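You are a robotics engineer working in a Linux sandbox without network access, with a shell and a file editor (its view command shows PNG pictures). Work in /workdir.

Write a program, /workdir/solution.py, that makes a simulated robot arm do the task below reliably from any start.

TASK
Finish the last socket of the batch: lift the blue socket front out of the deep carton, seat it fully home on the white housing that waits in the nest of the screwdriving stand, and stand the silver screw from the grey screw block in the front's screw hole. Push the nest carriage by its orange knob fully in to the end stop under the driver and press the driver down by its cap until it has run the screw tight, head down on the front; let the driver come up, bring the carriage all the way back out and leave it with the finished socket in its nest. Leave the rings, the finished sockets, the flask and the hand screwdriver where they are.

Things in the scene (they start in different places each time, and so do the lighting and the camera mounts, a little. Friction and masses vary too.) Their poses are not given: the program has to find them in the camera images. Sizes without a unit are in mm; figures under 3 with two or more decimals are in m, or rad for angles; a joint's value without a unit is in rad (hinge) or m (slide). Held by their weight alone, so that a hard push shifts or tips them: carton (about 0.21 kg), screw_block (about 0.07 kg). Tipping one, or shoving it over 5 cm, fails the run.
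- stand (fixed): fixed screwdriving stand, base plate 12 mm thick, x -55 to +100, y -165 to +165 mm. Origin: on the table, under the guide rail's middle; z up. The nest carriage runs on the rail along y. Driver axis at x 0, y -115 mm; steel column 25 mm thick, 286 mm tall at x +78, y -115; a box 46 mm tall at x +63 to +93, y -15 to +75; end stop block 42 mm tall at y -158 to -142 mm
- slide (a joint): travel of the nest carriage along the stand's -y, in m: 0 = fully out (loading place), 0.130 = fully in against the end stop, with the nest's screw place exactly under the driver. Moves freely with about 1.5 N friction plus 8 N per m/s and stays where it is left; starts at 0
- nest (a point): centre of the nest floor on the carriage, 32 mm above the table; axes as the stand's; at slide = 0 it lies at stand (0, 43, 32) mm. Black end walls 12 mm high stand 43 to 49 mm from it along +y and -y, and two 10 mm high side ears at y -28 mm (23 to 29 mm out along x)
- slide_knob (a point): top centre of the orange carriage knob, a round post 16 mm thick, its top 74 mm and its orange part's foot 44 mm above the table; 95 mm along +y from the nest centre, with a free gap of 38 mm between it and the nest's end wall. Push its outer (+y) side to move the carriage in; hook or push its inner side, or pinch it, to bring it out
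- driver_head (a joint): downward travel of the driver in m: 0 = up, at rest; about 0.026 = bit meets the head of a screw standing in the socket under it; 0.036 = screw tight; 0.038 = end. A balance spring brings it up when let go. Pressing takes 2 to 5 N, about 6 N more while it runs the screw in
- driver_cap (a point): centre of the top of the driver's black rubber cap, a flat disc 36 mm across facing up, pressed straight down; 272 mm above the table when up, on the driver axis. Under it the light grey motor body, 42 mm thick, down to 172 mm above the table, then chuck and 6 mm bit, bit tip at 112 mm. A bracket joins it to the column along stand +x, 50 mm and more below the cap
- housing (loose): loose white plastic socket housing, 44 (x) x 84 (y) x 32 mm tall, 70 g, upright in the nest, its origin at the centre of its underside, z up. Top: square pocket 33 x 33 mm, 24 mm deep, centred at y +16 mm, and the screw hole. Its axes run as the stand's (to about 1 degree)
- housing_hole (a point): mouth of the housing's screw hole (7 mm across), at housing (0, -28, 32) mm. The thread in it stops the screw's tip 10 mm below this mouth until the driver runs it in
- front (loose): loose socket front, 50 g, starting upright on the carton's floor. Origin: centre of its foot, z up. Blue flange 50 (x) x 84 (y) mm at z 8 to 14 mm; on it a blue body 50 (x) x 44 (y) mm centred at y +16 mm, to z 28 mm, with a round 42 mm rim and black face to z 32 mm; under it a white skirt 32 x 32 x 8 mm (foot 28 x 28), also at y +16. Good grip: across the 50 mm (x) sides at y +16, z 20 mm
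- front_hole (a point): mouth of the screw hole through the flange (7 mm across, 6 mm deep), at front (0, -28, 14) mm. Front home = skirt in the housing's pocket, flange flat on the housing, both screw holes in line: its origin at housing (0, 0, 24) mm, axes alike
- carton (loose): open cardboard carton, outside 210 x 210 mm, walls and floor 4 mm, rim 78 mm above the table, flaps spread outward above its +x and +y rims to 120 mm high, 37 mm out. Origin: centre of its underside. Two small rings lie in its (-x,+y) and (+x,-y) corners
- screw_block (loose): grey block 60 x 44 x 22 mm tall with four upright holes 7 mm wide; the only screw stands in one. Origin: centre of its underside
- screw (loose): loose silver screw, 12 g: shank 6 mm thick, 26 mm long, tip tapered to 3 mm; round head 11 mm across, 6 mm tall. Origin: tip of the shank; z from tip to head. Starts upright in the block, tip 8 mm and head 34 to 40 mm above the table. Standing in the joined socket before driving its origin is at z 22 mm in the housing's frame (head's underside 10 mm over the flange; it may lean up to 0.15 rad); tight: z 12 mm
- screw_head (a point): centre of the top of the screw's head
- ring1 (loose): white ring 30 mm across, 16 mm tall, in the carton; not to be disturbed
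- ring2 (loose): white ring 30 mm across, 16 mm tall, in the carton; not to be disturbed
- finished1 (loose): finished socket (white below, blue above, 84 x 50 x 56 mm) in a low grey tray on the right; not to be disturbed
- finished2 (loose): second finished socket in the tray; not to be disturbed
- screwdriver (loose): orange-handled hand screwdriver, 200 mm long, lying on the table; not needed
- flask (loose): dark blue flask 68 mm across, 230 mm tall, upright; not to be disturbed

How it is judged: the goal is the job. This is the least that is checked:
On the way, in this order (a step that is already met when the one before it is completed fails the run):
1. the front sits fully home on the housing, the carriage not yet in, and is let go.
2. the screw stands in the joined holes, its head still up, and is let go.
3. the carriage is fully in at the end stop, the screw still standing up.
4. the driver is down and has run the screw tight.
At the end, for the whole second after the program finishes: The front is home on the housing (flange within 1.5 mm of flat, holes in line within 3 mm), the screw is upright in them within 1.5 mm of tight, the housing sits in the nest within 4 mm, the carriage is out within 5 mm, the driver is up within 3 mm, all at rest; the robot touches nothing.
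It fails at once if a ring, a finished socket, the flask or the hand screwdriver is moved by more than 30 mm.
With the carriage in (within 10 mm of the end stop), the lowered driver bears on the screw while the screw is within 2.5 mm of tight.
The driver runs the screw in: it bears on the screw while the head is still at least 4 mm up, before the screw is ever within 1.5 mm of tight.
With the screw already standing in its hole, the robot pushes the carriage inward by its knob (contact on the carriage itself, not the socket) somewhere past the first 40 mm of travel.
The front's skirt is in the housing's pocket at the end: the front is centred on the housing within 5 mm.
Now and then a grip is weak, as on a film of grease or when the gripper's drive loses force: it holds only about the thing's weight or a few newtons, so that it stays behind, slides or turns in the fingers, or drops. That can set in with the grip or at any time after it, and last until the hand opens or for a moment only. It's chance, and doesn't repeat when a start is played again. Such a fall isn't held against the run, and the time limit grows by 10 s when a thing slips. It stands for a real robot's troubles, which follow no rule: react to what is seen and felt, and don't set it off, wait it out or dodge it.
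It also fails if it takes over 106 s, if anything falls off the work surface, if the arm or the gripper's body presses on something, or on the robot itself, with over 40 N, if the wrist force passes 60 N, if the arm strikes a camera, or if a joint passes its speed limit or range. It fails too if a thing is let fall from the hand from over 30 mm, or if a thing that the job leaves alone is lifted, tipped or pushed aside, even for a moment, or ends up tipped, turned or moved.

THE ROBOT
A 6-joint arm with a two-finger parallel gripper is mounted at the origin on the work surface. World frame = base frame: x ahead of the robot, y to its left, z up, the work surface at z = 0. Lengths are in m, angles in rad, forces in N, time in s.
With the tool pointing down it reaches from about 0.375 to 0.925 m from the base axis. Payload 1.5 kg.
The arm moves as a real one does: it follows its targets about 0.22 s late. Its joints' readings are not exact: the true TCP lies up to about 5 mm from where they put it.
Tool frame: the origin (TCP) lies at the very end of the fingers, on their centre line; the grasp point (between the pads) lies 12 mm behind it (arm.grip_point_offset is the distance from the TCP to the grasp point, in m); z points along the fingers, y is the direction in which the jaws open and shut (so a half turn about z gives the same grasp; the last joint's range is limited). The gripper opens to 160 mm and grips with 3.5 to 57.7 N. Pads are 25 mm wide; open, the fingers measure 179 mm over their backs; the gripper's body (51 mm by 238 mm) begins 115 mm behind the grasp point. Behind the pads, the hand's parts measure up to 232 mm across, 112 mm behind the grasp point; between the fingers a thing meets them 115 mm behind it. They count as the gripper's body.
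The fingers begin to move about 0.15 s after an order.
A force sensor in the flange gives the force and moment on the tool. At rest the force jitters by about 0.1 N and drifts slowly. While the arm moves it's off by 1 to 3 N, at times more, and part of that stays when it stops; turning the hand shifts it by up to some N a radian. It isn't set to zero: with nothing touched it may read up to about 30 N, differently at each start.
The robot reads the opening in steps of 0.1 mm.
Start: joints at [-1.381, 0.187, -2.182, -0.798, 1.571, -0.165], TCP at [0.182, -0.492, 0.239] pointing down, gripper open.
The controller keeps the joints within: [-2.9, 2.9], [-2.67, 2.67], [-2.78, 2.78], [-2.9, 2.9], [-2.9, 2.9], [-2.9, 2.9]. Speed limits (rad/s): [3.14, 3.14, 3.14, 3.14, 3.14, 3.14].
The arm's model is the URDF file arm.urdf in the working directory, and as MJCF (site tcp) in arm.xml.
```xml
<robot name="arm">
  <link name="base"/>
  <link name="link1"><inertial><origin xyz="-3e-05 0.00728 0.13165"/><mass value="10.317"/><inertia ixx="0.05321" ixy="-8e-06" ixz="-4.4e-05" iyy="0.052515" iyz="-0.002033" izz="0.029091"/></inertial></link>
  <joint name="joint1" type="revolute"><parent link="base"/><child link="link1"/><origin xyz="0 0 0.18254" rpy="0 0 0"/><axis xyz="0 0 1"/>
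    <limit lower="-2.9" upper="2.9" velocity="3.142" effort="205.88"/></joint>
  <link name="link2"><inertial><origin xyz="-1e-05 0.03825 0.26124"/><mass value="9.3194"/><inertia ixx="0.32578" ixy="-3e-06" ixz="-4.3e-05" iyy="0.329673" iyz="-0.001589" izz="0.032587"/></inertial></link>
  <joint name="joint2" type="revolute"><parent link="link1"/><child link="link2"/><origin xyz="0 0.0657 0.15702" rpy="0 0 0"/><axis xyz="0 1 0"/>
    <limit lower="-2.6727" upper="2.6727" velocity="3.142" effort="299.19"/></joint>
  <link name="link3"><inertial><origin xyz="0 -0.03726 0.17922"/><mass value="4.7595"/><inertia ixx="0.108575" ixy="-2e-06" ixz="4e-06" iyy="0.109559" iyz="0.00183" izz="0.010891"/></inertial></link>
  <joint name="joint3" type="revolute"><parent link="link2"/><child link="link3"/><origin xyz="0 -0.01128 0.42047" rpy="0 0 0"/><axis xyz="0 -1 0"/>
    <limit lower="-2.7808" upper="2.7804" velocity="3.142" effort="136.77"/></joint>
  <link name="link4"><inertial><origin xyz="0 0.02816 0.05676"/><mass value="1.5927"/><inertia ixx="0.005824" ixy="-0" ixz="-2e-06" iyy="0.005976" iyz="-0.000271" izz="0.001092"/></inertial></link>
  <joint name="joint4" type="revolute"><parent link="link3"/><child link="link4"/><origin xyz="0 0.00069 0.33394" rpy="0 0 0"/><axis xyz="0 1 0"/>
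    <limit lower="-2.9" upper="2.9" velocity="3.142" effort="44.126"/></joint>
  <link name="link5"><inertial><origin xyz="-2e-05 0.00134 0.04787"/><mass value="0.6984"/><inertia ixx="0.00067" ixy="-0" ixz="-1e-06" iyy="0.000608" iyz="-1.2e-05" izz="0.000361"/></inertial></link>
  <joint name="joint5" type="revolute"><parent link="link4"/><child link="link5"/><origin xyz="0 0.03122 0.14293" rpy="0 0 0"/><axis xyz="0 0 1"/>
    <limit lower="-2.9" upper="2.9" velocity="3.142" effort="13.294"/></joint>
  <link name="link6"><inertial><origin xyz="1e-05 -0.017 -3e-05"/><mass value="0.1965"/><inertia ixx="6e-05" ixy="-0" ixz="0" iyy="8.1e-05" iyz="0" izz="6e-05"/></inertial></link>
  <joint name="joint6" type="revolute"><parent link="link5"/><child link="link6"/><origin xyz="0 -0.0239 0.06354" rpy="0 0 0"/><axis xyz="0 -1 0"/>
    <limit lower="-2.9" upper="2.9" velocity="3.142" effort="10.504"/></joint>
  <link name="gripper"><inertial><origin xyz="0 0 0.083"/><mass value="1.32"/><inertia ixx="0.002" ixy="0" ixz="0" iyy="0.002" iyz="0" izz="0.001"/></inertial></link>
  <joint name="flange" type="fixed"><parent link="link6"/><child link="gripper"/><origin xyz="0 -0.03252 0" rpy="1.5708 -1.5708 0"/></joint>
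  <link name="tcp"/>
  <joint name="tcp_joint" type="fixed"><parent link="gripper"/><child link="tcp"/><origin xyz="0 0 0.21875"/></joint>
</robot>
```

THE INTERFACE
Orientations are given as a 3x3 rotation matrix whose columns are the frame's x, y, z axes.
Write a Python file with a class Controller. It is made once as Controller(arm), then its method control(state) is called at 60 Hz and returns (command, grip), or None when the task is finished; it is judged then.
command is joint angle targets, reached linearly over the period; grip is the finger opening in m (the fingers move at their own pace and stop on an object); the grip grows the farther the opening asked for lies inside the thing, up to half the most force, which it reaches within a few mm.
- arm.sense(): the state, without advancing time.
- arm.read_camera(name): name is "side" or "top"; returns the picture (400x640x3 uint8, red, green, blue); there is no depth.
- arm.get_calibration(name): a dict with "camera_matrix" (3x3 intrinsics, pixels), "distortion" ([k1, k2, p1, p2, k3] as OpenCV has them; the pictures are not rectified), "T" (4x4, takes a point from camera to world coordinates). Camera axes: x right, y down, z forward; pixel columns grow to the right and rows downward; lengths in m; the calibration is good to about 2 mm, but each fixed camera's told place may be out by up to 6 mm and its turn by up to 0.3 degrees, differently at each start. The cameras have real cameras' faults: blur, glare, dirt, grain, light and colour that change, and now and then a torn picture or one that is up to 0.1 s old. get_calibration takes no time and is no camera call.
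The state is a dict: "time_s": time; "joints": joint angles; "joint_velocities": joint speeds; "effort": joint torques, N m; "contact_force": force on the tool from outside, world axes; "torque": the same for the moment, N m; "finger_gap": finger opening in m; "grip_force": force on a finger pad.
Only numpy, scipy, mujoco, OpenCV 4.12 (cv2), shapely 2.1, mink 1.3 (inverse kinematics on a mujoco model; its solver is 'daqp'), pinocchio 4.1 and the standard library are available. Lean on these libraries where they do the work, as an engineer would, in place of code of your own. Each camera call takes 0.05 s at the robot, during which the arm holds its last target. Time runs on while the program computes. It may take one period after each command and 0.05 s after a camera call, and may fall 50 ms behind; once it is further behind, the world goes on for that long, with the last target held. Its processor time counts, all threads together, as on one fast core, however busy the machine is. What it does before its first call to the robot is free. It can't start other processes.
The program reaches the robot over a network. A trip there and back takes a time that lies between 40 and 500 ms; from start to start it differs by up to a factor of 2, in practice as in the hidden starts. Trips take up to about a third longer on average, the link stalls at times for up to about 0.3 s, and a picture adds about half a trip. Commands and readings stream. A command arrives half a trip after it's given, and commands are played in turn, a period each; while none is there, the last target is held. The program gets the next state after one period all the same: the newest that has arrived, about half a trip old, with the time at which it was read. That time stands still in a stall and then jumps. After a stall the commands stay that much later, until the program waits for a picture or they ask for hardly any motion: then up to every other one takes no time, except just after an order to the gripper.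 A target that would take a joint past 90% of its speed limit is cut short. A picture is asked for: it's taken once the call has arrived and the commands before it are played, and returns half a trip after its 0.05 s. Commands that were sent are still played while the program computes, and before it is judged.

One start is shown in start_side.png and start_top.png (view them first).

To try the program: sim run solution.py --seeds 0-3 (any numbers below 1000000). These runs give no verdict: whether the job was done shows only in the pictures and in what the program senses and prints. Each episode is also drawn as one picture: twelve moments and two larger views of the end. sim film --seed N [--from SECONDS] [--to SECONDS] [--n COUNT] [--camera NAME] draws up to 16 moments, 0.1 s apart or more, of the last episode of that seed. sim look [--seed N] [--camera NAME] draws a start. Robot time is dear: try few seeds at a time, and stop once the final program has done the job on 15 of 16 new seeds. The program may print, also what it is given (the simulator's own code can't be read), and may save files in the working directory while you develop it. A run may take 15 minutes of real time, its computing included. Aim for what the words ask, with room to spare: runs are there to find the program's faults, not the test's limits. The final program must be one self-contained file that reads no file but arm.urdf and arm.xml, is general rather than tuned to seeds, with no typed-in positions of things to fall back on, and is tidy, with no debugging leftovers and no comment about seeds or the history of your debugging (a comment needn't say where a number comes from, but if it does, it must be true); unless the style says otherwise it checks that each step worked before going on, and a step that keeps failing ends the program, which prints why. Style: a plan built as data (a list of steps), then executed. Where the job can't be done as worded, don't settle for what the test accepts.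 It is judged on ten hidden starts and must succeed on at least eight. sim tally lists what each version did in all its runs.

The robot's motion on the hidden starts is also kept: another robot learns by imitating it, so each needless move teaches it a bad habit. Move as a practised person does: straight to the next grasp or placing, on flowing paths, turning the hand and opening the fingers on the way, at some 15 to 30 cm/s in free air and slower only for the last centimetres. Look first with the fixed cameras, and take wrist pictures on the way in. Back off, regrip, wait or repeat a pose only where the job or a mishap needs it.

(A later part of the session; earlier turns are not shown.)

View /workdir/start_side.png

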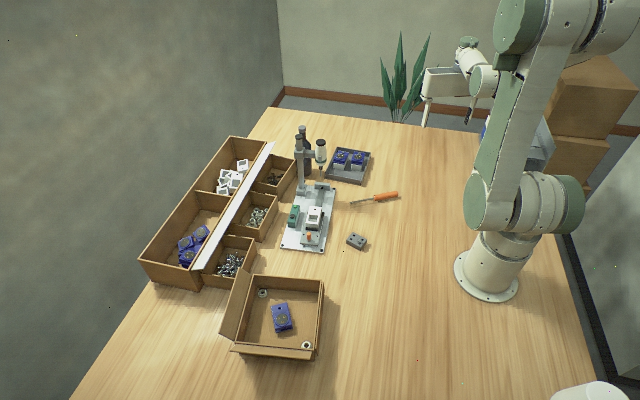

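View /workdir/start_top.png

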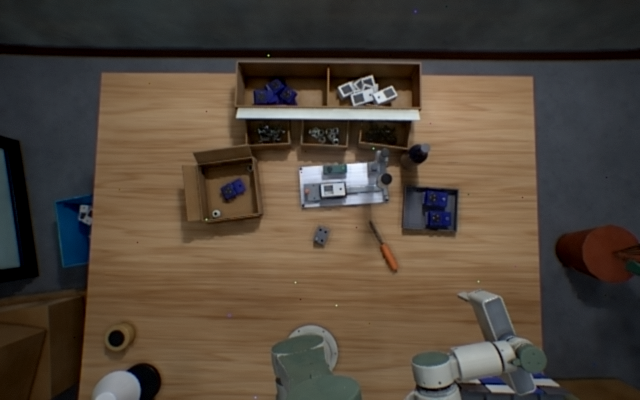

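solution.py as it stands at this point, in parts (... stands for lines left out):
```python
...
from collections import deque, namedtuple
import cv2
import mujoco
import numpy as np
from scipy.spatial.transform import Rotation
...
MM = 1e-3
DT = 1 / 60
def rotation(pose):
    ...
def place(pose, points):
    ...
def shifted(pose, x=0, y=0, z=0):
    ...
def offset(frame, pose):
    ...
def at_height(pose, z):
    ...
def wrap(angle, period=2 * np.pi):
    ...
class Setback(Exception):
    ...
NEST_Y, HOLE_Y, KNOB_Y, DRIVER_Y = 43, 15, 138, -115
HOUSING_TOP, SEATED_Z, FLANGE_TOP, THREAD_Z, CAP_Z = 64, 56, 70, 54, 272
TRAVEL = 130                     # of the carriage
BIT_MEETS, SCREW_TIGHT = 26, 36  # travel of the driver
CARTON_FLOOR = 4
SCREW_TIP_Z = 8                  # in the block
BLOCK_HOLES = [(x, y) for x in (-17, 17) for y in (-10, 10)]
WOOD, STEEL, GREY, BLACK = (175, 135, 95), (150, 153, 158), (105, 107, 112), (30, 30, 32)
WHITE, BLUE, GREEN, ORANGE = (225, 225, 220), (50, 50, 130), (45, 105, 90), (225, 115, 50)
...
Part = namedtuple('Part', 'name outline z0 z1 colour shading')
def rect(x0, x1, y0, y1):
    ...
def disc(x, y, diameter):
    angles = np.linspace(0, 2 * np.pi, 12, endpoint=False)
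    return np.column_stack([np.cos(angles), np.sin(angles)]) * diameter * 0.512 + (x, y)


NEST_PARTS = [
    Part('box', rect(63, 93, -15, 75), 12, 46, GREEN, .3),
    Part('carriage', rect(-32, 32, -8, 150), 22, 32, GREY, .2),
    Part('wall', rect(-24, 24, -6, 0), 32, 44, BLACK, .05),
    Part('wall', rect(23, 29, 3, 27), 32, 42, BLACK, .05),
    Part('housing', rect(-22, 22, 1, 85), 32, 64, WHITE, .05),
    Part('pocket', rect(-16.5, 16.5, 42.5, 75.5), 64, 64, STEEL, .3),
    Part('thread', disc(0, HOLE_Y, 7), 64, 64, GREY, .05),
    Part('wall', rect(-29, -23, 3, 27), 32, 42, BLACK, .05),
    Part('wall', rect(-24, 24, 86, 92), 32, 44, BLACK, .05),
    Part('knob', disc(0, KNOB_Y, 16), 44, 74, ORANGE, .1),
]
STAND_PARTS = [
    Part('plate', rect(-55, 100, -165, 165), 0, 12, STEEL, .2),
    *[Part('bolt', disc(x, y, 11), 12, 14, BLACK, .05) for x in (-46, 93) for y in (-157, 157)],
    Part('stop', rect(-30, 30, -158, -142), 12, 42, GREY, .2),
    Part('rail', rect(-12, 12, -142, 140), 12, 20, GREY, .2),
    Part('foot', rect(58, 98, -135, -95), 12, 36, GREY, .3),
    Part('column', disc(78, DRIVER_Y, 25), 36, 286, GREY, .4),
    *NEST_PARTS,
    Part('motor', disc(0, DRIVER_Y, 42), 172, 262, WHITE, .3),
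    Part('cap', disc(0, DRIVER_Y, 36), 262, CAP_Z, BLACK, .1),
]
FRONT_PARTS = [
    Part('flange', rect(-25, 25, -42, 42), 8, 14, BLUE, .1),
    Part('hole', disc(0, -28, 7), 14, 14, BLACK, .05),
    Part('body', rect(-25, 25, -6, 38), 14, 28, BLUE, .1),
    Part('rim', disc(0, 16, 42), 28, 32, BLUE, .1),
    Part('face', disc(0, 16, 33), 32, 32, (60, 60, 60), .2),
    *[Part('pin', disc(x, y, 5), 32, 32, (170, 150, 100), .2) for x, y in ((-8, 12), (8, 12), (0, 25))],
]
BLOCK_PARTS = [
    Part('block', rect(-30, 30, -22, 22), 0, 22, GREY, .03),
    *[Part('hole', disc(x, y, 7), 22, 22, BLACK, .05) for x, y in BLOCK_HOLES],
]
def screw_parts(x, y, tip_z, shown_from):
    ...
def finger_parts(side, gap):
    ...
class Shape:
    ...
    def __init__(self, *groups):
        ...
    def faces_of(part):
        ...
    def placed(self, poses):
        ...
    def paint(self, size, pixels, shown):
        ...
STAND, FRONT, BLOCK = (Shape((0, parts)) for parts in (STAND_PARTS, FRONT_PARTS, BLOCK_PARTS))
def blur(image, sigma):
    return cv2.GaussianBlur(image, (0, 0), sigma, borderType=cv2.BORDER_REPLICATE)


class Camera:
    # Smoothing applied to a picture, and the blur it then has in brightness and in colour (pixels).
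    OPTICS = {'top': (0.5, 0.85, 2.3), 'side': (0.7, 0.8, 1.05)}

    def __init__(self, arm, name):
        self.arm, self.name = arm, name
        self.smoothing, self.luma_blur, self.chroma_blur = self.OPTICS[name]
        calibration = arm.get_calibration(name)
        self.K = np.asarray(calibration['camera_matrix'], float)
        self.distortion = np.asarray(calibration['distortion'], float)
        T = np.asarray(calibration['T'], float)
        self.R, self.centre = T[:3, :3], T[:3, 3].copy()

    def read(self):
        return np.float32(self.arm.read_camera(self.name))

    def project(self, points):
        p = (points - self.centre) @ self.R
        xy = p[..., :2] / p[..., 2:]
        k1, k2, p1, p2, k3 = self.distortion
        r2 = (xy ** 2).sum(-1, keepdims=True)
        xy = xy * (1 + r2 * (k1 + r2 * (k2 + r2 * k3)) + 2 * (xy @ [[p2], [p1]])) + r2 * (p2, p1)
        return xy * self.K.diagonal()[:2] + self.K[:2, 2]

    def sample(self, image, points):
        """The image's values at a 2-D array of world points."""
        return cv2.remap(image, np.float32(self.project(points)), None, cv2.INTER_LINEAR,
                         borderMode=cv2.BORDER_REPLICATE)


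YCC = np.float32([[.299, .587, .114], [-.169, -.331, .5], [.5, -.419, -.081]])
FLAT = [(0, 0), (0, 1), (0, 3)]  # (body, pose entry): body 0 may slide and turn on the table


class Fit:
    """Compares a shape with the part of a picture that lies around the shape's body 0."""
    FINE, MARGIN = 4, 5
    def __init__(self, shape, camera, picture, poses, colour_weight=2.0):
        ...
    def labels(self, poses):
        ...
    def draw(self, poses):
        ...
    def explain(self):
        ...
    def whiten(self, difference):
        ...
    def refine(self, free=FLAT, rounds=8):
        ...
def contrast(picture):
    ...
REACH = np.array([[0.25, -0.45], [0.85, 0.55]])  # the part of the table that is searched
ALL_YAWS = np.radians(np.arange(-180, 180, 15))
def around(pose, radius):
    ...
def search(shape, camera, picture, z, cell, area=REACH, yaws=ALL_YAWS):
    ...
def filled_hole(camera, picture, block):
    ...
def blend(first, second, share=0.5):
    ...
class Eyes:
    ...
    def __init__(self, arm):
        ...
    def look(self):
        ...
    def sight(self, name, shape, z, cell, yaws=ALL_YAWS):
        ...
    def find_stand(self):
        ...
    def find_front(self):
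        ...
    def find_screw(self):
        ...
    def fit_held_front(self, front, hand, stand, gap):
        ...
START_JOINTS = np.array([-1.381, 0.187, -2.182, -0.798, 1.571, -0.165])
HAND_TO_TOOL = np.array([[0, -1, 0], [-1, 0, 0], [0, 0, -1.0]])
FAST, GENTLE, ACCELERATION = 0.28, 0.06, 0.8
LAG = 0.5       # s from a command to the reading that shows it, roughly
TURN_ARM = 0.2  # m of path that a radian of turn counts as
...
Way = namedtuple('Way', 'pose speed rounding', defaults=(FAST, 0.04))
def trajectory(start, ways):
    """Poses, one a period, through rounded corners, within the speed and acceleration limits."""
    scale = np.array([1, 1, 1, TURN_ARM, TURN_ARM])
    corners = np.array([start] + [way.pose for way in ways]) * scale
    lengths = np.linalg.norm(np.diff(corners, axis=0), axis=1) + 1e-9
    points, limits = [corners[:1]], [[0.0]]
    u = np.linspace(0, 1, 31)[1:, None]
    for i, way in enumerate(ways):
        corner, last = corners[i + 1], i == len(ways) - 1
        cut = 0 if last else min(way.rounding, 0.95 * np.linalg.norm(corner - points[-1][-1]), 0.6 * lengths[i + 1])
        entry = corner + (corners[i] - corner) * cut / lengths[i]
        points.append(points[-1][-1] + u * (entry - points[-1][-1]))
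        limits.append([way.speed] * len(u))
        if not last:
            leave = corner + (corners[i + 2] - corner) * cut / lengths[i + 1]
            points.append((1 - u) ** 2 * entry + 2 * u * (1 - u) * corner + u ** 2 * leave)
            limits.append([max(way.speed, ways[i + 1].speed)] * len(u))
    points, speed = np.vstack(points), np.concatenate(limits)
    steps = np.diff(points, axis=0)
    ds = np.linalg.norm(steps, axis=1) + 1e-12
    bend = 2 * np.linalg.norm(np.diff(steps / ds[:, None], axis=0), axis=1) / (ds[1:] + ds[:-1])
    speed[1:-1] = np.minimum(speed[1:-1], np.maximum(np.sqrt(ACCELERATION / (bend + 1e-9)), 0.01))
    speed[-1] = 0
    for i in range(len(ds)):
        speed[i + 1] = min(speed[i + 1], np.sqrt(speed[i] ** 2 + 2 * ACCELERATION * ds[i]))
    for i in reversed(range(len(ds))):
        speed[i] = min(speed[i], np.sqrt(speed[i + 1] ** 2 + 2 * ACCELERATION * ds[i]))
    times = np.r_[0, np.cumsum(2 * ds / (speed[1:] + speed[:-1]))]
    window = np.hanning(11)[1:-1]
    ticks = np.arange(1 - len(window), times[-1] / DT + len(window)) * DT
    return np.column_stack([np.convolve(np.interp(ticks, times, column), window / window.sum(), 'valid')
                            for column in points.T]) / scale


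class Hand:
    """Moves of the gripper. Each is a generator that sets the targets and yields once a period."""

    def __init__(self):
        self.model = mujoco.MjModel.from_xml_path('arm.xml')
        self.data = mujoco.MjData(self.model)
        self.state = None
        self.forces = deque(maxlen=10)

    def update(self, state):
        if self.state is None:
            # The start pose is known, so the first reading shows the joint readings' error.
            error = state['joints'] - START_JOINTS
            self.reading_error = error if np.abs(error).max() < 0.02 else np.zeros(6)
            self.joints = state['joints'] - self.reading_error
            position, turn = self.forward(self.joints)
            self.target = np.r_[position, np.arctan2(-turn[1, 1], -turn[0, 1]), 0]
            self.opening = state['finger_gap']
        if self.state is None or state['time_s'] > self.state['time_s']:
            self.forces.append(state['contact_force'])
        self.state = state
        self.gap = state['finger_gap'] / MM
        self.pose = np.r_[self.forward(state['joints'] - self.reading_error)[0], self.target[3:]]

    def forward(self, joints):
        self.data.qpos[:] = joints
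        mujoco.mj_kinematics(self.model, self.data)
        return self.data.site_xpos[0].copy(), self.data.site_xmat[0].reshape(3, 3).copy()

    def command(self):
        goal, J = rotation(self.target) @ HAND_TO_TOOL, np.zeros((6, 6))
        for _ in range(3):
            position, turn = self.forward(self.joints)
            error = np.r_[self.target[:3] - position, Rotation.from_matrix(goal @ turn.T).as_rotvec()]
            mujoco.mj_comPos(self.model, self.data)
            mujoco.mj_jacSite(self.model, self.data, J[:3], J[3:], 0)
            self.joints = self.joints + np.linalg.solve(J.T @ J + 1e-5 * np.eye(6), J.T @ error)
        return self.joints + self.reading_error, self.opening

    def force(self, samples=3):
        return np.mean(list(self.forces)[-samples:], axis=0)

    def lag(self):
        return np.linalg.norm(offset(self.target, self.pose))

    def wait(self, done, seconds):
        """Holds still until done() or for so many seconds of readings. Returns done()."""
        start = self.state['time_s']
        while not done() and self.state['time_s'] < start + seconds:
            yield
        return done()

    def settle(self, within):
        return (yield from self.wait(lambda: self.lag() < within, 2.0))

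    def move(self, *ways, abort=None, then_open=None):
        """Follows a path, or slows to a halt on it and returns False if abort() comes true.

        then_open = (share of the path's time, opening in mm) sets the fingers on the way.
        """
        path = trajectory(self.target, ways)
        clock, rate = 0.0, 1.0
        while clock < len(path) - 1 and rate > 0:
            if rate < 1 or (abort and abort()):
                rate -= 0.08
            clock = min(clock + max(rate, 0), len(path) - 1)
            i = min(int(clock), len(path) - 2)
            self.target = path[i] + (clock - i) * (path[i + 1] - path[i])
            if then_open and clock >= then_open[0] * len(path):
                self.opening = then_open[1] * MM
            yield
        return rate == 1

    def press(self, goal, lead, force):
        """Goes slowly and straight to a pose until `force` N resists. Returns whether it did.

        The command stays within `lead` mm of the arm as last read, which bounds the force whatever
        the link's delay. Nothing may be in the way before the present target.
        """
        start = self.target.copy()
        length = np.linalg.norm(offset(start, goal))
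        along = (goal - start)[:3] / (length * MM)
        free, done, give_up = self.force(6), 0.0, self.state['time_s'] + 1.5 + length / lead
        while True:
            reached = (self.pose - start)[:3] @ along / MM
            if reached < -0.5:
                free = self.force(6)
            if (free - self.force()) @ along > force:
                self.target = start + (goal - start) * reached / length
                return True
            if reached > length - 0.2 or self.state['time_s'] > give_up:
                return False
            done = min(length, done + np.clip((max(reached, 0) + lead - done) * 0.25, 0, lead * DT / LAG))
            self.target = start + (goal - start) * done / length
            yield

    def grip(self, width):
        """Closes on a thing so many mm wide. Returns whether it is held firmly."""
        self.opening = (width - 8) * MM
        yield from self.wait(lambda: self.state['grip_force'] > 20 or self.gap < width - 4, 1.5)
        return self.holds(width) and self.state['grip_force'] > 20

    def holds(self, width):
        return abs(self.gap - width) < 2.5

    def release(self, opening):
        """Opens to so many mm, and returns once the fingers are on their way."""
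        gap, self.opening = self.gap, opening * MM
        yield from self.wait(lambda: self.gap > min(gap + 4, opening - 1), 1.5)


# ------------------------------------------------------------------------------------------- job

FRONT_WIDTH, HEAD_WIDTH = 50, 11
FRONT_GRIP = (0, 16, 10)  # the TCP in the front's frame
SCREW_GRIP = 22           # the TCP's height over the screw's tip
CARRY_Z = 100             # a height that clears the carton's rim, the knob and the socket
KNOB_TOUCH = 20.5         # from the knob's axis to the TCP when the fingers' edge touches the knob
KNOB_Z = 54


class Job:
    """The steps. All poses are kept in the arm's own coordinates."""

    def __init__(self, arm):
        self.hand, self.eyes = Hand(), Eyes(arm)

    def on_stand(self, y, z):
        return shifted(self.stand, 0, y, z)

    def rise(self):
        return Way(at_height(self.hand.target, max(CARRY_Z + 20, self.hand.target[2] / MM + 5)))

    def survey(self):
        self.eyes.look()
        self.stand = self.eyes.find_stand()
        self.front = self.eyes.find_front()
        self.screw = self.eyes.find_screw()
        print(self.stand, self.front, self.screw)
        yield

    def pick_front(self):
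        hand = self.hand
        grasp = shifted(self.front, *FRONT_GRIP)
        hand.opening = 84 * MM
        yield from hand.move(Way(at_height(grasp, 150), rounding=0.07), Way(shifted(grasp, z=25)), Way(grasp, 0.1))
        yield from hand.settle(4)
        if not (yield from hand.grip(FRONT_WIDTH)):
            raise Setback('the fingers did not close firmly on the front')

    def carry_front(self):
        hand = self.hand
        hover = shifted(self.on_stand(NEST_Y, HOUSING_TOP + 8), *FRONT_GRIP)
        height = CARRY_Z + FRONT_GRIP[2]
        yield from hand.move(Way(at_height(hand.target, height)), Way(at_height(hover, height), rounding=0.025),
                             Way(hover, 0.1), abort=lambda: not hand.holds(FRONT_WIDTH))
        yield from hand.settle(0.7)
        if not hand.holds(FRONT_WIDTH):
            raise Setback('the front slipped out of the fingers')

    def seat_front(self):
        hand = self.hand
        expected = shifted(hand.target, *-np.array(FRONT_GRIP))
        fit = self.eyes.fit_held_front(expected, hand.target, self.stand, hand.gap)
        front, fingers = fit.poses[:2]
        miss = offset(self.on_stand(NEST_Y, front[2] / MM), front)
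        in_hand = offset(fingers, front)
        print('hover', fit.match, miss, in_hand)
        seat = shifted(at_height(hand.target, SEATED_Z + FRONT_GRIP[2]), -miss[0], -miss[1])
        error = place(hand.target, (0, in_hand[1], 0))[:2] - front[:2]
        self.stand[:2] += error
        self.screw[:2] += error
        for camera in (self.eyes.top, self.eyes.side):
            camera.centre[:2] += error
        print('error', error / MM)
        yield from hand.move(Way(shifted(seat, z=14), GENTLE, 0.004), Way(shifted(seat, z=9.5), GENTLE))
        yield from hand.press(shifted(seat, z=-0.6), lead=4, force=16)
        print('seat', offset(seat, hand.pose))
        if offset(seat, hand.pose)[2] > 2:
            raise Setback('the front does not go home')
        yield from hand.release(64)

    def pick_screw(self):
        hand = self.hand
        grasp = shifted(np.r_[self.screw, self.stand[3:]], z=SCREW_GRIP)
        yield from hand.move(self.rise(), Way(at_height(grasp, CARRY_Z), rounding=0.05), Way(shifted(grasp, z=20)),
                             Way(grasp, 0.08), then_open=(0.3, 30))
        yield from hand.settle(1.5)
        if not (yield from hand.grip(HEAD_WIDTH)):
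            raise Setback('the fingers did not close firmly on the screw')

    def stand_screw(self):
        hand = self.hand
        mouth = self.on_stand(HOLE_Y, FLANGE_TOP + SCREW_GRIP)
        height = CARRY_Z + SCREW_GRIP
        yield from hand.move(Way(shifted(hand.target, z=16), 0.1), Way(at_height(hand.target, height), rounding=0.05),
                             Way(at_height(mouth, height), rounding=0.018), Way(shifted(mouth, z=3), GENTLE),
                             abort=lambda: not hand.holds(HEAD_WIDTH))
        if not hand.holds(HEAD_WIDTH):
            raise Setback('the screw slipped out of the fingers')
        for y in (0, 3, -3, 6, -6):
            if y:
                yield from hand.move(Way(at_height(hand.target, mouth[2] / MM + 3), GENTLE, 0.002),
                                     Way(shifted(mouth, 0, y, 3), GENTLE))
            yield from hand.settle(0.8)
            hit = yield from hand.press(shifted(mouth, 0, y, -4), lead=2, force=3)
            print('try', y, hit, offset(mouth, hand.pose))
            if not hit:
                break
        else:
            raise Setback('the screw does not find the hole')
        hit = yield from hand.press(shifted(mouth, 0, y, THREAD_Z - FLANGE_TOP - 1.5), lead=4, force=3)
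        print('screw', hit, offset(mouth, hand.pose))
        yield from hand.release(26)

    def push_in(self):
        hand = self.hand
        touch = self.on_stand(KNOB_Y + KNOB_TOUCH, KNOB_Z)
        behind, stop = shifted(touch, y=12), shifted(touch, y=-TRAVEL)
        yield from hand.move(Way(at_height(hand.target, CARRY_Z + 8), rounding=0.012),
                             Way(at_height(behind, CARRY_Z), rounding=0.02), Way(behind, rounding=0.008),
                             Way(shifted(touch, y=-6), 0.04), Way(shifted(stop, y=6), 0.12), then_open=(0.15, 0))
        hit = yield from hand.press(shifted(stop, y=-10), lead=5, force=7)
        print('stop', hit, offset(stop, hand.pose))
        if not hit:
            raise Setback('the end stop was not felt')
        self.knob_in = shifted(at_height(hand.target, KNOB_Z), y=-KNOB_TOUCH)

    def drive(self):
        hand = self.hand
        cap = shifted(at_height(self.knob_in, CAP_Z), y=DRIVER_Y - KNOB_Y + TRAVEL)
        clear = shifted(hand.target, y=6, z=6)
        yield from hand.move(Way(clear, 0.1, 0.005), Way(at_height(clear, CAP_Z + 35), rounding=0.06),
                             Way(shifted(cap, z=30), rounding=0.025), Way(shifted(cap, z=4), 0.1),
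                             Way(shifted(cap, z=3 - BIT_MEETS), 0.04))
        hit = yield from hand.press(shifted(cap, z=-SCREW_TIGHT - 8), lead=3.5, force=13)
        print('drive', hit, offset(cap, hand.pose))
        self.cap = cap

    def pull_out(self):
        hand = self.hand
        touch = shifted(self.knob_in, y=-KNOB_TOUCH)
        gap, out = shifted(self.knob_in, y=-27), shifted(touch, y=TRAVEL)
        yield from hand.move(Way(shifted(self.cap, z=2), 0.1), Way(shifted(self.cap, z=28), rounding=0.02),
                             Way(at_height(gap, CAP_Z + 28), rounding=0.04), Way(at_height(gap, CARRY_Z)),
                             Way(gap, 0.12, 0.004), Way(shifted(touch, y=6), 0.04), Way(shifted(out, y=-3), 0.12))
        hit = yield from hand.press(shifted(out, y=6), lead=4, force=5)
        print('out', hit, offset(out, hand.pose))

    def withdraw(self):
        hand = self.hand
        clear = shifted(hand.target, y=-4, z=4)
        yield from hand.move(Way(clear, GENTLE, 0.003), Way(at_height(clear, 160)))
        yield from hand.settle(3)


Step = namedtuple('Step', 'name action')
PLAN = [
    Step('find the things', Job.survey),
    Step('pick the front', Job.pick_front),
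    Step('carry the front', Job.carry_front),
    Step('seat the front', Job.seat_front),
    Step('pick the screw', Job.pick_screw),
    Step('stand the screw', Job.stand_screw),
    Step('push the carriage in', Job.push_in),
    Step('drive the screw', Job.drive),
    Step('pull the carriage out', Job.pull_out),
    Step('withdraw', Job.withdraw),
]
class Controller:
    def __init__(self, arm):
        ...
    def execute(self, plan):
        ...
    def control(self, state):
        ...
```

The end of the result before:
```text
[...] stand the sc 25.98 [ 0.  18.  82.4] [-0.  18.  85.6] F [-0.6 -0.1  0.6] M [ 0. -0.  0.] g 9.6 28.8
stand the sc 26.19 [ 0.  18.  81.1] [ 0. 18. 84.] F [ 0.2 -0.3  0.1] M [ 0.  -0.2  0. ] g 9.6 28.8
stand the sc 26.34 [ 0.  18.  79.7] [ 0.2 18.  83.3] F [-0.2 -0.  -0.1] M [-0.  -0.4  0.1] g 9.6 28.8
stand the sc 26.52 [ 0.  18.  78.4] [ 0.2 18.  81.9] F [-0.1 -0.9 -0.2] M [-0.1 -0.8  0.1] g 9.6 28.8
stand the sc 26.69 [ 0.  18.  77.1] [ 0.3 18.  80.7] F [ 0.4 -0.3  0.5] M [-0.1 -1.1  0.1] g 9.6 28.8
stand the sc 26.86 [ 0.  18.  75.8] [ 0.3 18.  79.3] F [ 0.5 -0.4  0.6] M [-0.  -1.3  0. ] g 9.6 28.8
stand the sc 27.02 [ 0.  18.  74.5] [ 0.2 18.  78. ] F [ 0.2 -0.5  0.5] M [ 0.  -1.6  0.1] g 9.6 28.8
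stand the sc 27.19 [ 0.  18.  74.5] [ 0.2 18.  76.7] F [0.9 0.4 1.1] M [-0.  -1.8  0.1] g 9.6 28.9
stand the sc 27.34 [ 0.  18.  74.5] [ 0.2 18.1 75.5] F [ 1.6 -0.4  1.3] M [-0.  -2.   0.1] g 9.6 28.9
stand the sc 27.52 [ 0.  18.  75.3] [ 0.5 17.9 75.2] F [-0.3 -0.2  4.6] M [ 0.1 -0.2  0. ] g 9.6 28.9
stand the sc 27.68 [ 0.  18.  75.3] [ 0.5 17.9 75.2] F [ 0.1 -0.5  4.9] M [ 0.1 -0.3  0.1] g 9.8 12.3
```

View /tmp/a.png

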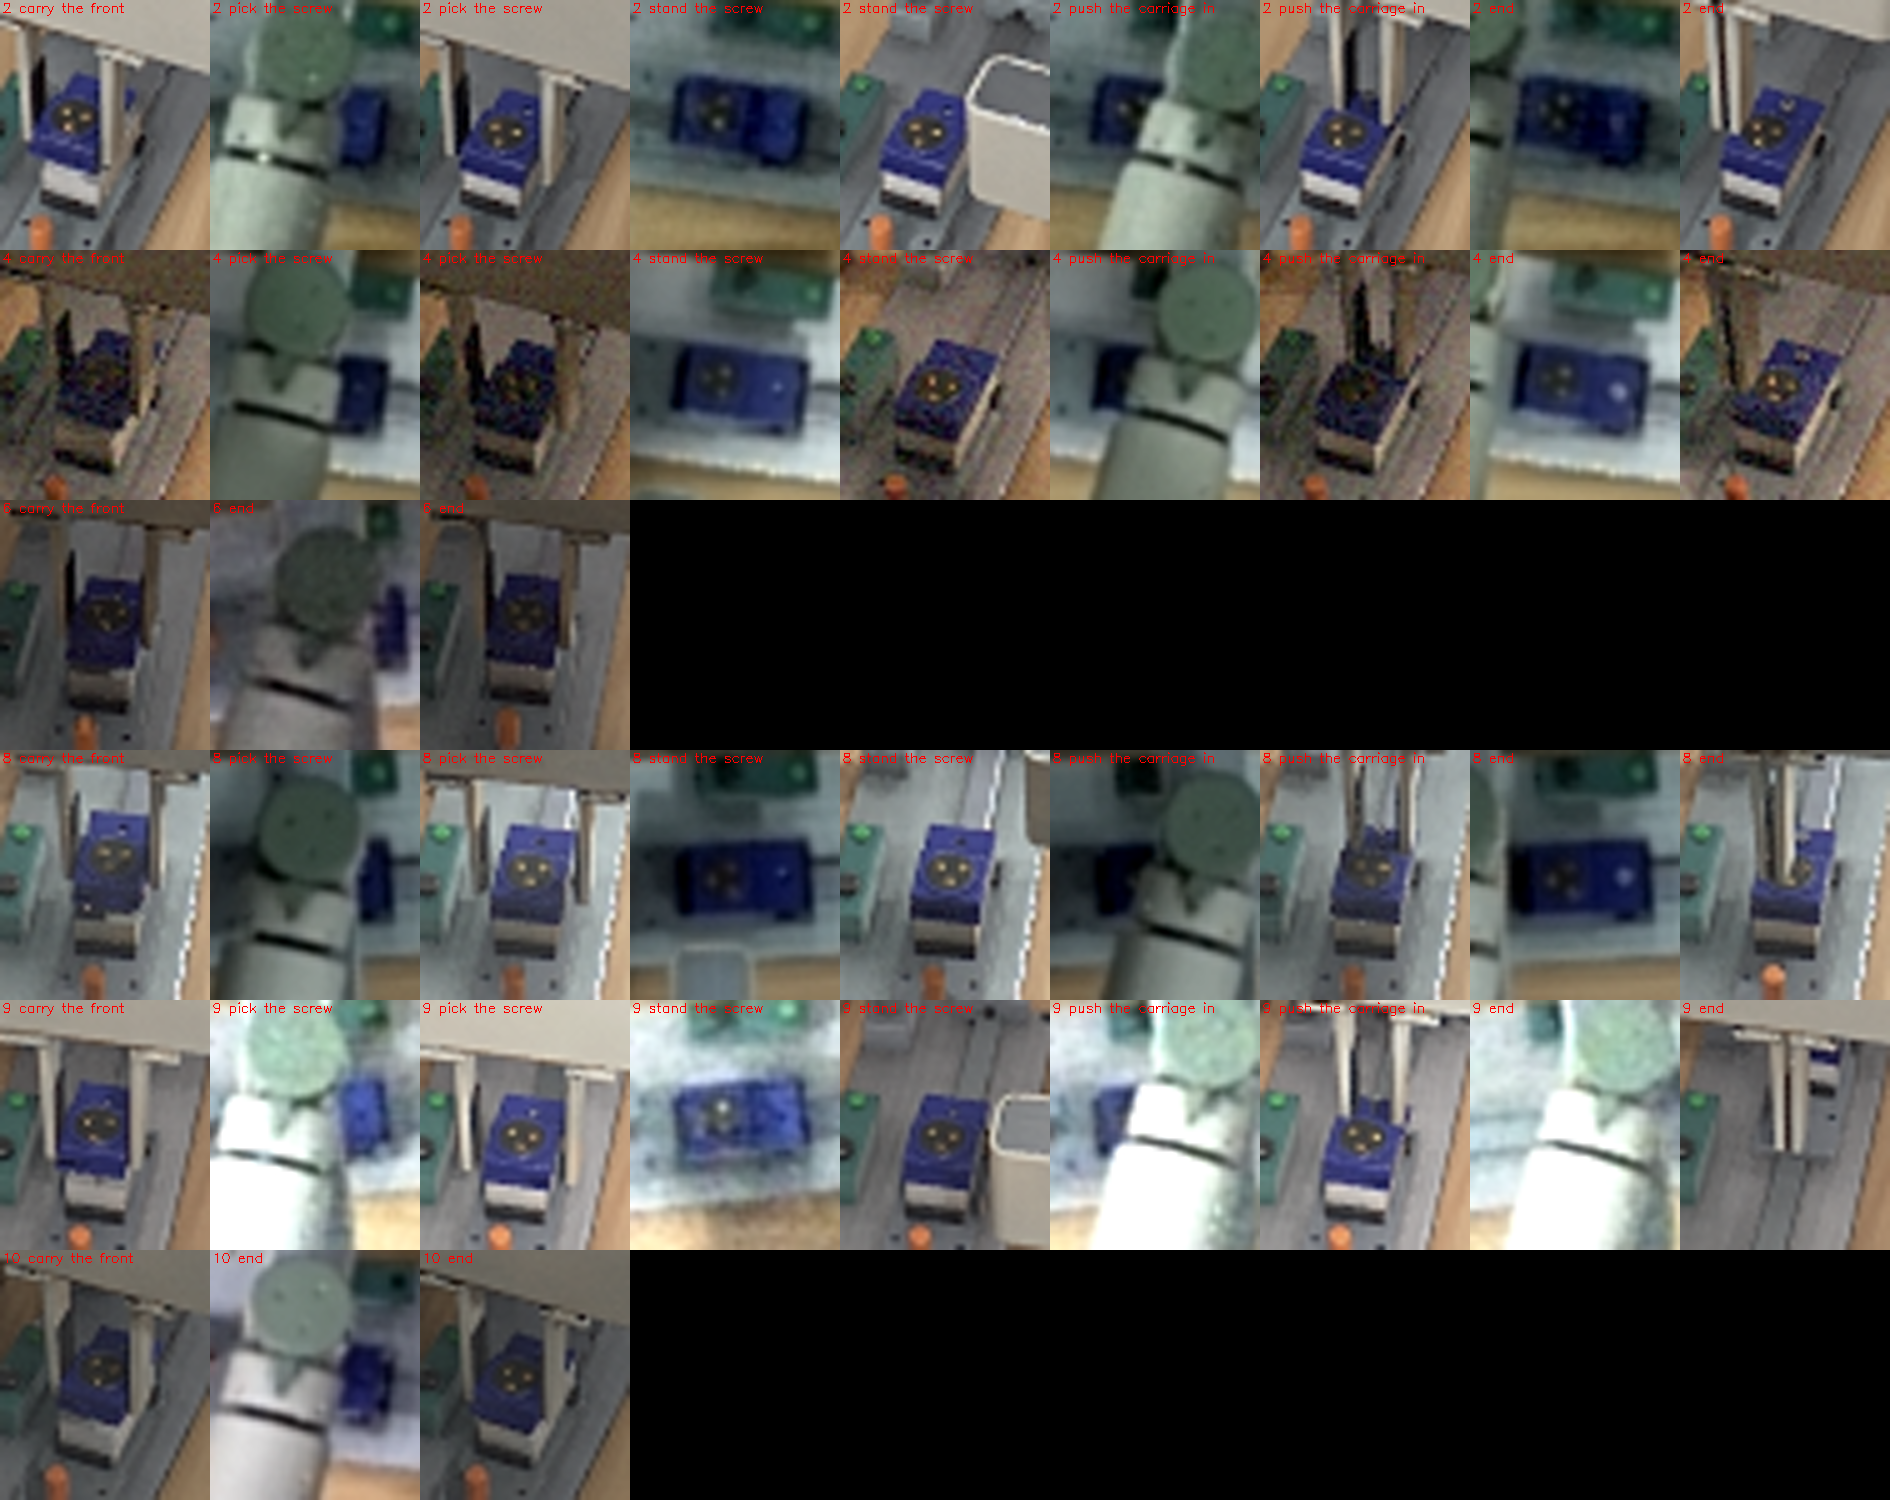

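```bash
cd /workdir; cat > dev/h.py <<'E'
import sys,pickle; sys.path.insert(0,'.')
from solution import *
np.set_printoptions(precision=1,suppress=True,linewidth=200)
class A:
    def __init__(s,d): s.d=d; s.q=[]
    def get_calibration(s,n): return s.d['cal'][n]
    def read_camera(s,n): return s.q.pop(0)
def load(sd):
    d=pickle.load(open(f'data/r{sd}.pkl','rb')); a=A(d); e=Eyes(a); a.q=[d['pics'][0][2],d['pics'][1][2]]; e.look(); return d,a,e
def rgb(f,v):
    v=v.reshape(f.size[1],f.size[0],3)/[1,2,2]; v=v/f.seen[:,0].mean()*110
    return cv2.resize(np.clip(v@np.linalg.inv(YCC).T,0,255).astype(np.uint8)[...,::-1],(230,270),interpolation=cv2.INTER_NEAREST)
if __name__=='__main__':
  rows=[]
  for sd in sys.argv[1:]:
    d,a,e=load(sd); S=e.find_stand()
    tag,n,pic,st,k=d['pics'][2]; T=d['log'][k-1][2]; a.q=[pic]
    f=e.fit_held_front(shifted(T,*-np.array(FRONT_GRIP)),T,S,50); P=f.poses.copy(); row=[rgb(f,f.seen),rgb(f,f.draw(P))]
    o=[offset(S,P[0]),offset(P[1],P[0]),'%.0f'%f.cost]
    f.refine([(0,0),(0,1),(0,4),(1,0),(1,1)],15); o+=['pitch',offset(S,shifted(f.poses[0],0,16,0))-(0,16,0),np.degrees(f.poses[0,4:]),'%.0f'%f.cost]; row+=[rgb(f,f.draw(f.poses))]
    pp=[p for p in d['pics'] if p[0]=='pick the screw' and p[1]=='side']
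    if pp:
        tag,n,pic,st,k=pp[0]; T2=d['log'][k-1][2];a.q=[pic];g=e.fit_held_front(shifted(S,0,43,56),T2+P[1]-T,S,64); o+=['seated',offset(S,g.poses[0]),'pred',offset(S,P[0]+T2-T)]; row+=[rgb(g,g.draw(g.poses))]
    else: row+=[row[0]*0]
    print(sd,*o); rows.append(np.hstack(row))
  if len(rows)%2: rows.append(rows[0]*0)
  cv2.imwrite('/tmp/a.png',np.vstack([np.hstack(rows[i:i+2]) for i in range(0,len(rows),2)]))
E
python dev/h.py 2 3 4 5 6 7 8 9 10
```

View /tmp/a.png

```text
2 [ 7.4 44.4 72. ] [ -0.4 -16.7 -10. ] 111 pitch [ 7.4 44.3 72.1] [0.3] 108 seated [ 0.8 42.5 56. ] pred [-0.  43.1 55.4]
3 [ 1.4 40.8 72. ] [  1.2 -16.5 -10. ] 87 pitch [ 1.5 41.2 72.2] [0.7] 88 seated [-0.3 48.2 56. ] pred [ 0.1 43.  56.3]
4 [-3.1 44.9 72. ] [ -0.9 -14.2 -10. ] 203 pitch [-3.2 45.6 73. ] [3.6] 187 seated [ 0.5 43.9 56. ] pred [-0.  43.1 55.4]
5 [-0.2 42.8 72. ] [ -0.3 -14.6 -10. ] 84 pitch [-0.2 43.3 72.4] [1.5] 73 seated [-0.5 44.3 56. ] pred [ 0.  43.  55.4]
6 [-1.4 49.5 72. ] [ -2.1  -2.7 -10. ] 136 pitch [-1.2 49.4 73.4] [4.9] 106
7 [ 1.2 41.  72. ] [  0.5 -17.1 -10. ] 126 pitch [ 0.9 42.  72.6] [2.1] 115 seated [ 0.1 43.8 56. ] pred [-0.  43.  55.4]
8 [-1.3 42.8 72. ] [  0.2  -7.6 -10. ] 80 pitch [-1.2 43.1 72.3] [1.] 79 seated [ 0.8 42.  56. ] pred [-0.  43.  55.4]
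9 [ 3.2 45.3 72. ] [ -1.5 -13.2 -10. ] 58 pitch [ 3.1 45.9 72.4] [1.6] 55 seated [ 0.6 49.8 56. ] pred [-0.  42.9 55.4]
10 [-1.5 41.7 72. ] [ -1.6 -15.4 -10. ] 74 pitch [-1.9 42.9 72.6] [2.3] 73
```

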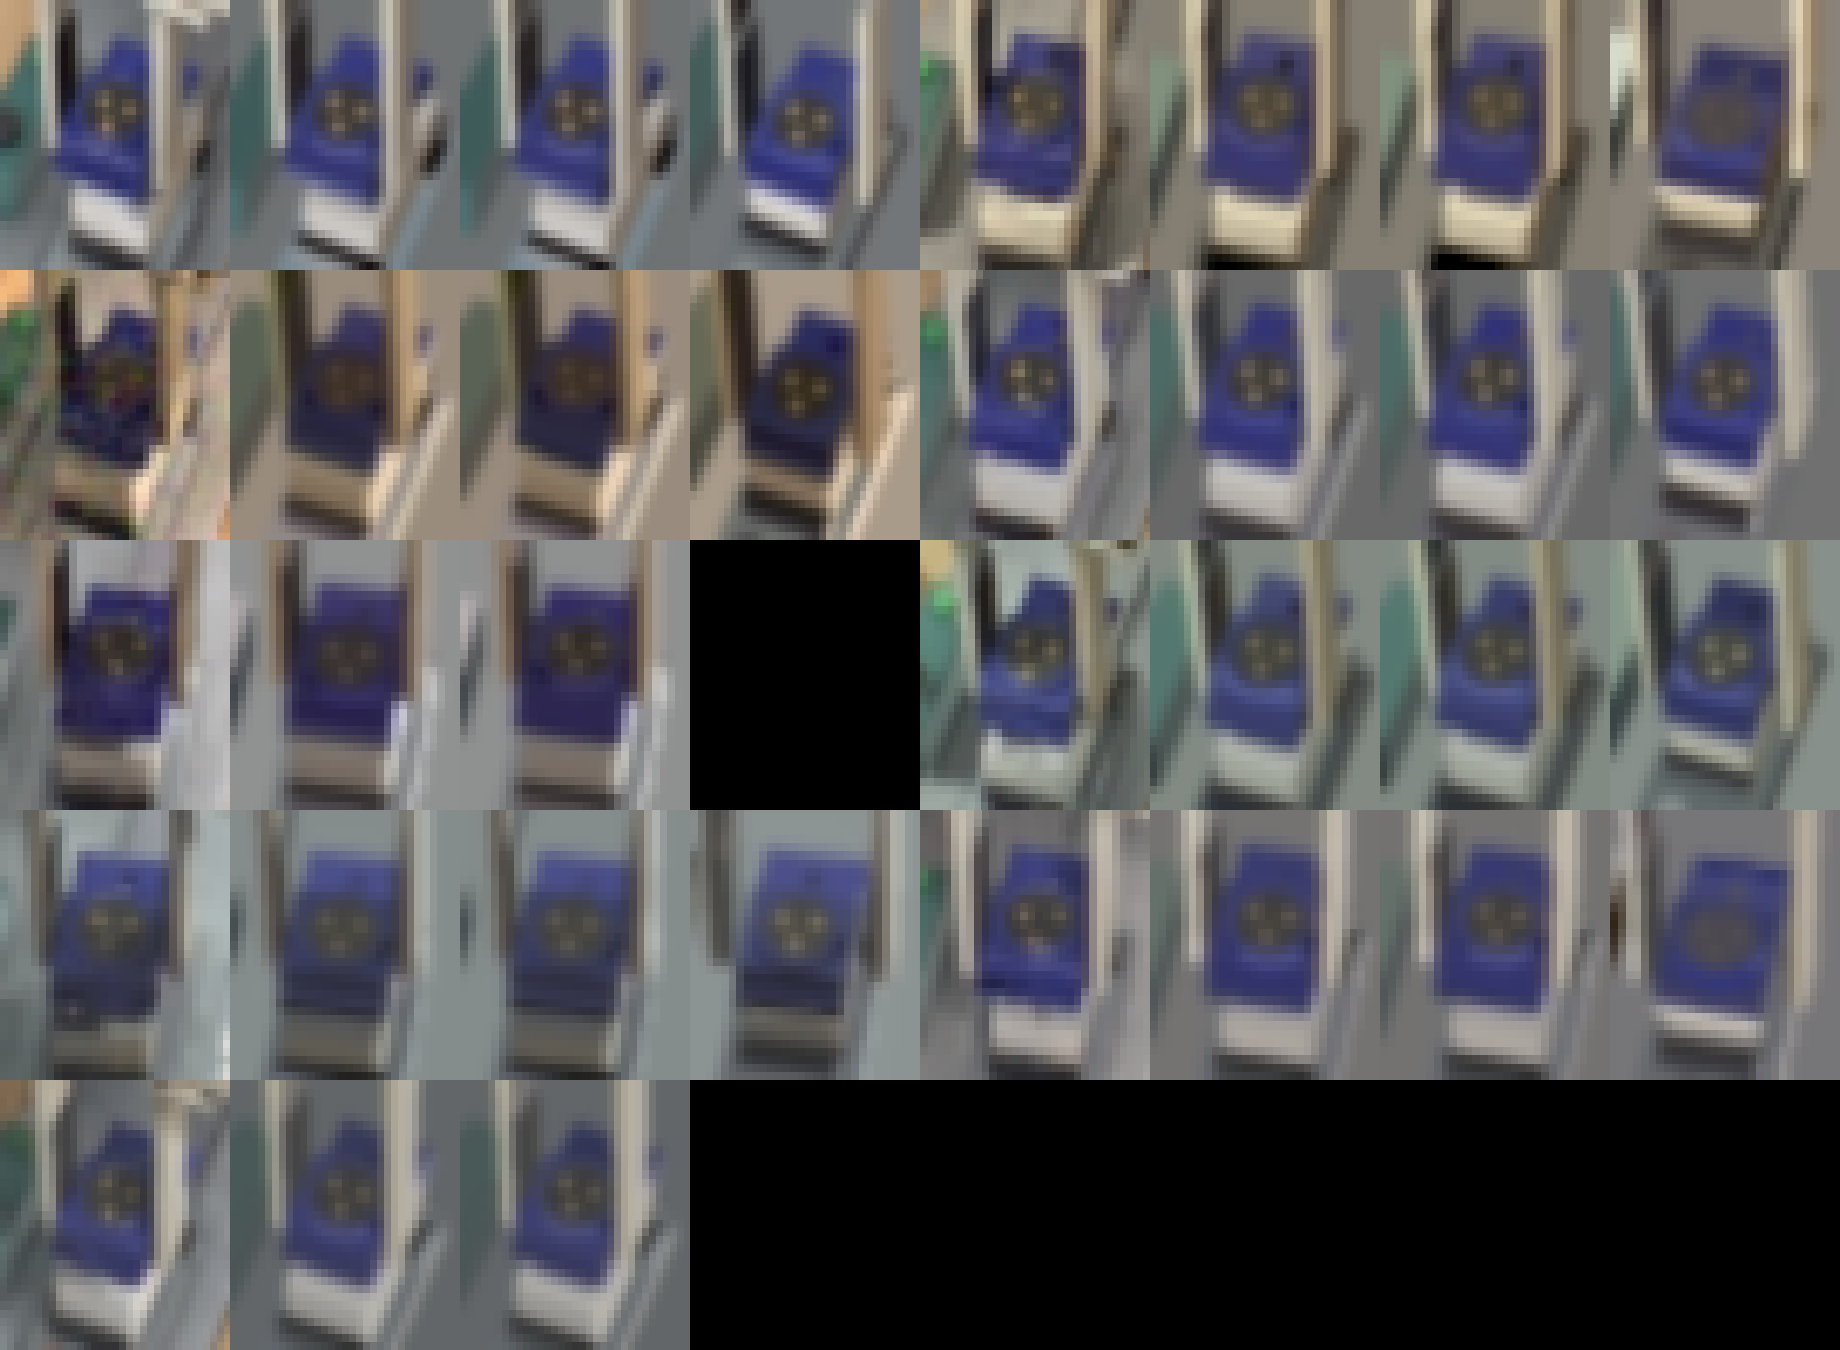

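```bash
cd /workdir; python - <<'E'
s=open('solution.py').read()
s=s.replace("Part('flange', rect","Part('blue', rect").replace("Part('body', rect","Part('blue', rect").replace("Part('rim', disc","Part('blue', disc").replace("BLUE, .1)","BLUE, .15)")
s=s.replace("FINE, MARGIN = 4, 5","FINE, MARGIN = 6, 5")
open('solution.py','w').write(s)
E
cat > dev/h2.py <<'E'
from h import *
def scan(e,pic,T,S,z,gap,pitches=(0,)):
    shape = Shape((2, NEST_PARTS), (1, finger_parts(1, gap)), (0, FRONT_PARTS), (1, finger_parts(-1, gap)))
    front=shifted(S,0,43,z)
    _, rough = search(FRONT, e.side, pic, z, 0.003, around(front, 0.085), [front[3]])
    f=Fit(shape,e.side,pic,[rough,shifted(rough,*FRONT_GRIP),S]);P=f.poses.copy();o=[]
    for p in pitches:
      for y in (-4,0,4):
        f.poses=P.copy();f.poses[0]=shifted(P[0],y=y);f.poses[0,4]=np.radians(p)
        f.refine([(0,0),(0,1),(1,0),(1,1)]+([(0,4)] if len(pitches)>1 else []),12);o.append((f.cost,f.poses.copy()))
    return offset(S,rough),sorted(o,key=lambda x:x[0])
for sd in sys.argv[1:]:
    d,a,e=load(sd); S=e.find_stand()
    tag,n,pic,st,k=d['pics'][2]; T=d['log'][k-1][2]
    r,o=scan(e,pic,T,S,72,50); P=o[0][1]
    print(sd,'rough',r[:2],*['%.0f %s'%(c,offset(S,p[0])[:2]) for c,p in o],'inhand',offset(P[1],P[0])[:2])
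    r,o=scan(e,pic,T,S,72,50,(0,12)); print('    pitch',*['%.0f %.1f %.1f|'%(c,offset(S,p[0])[1],np.degrees(p[0,4])) for c,p in o])
    L=[l for l in d['log'] if l[0]=='seat the front'];SS=d['job']['stand'];m0=L[0][1]['torque'];f0=L[0][1]['contact_force']
    print('    lateral',[((l[1]['torque']-m0)@rotation(SS)/.22)[:2].round(1).tolist() for z in (.072,.070,.068) for l in [min(L,key=lambda l:abs(l[3][2]-z))]], 'front y at seat by new fit %.1f'%offset(S,P[0]+L[-1][2]-T)[1])
    pp=[p for p in d['pics'] if p[0]=='pick the screw' and p[1]=='side']
    if pp:
        r,o=scan(e,pp[0][2],T,S,56,64);print('    seated',r[:2],*['%.0f %s'%(c,offset(S,p[0])[:2]) for c,p in o])
        for tg in ('stand the screw','end'):
          pic=[p for p in d['pics'] if p[0]==tg and p[1]=='top'][0][2]
          f=Fit(Shape((1,NEST_PARTS),(0,FRONT_PARTS)),e.top,pic,[shifted(S,0,43,56),S]).refine(); print('    top',tg,offset(S,f.poses[0])[:2],offset(S,shifted(f.poses[0],y=-28))[:2],f.match)
    e.find_screw(); t,s,h=e.dbg; print('    screw side-top',(place(s,(*h,0))-place(t,(*h,0)))*1e3)
E
cd /workdir; PYTHONPATH=dev python dev/h2.py 2 3 4 5 6 7 8 9 10
```

```text
Traceback (most recent call last):
  File "/workdir/dev/h2.py", line 1, in <module>
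    from h import *
  File "/workdir/dev/h.py", line 2, in <module>
    from solution import *
  File "/workdir/solution.py", line 13, in <module>
    import cv2
ModuleNotFoundError: No module named 'cv2'
```

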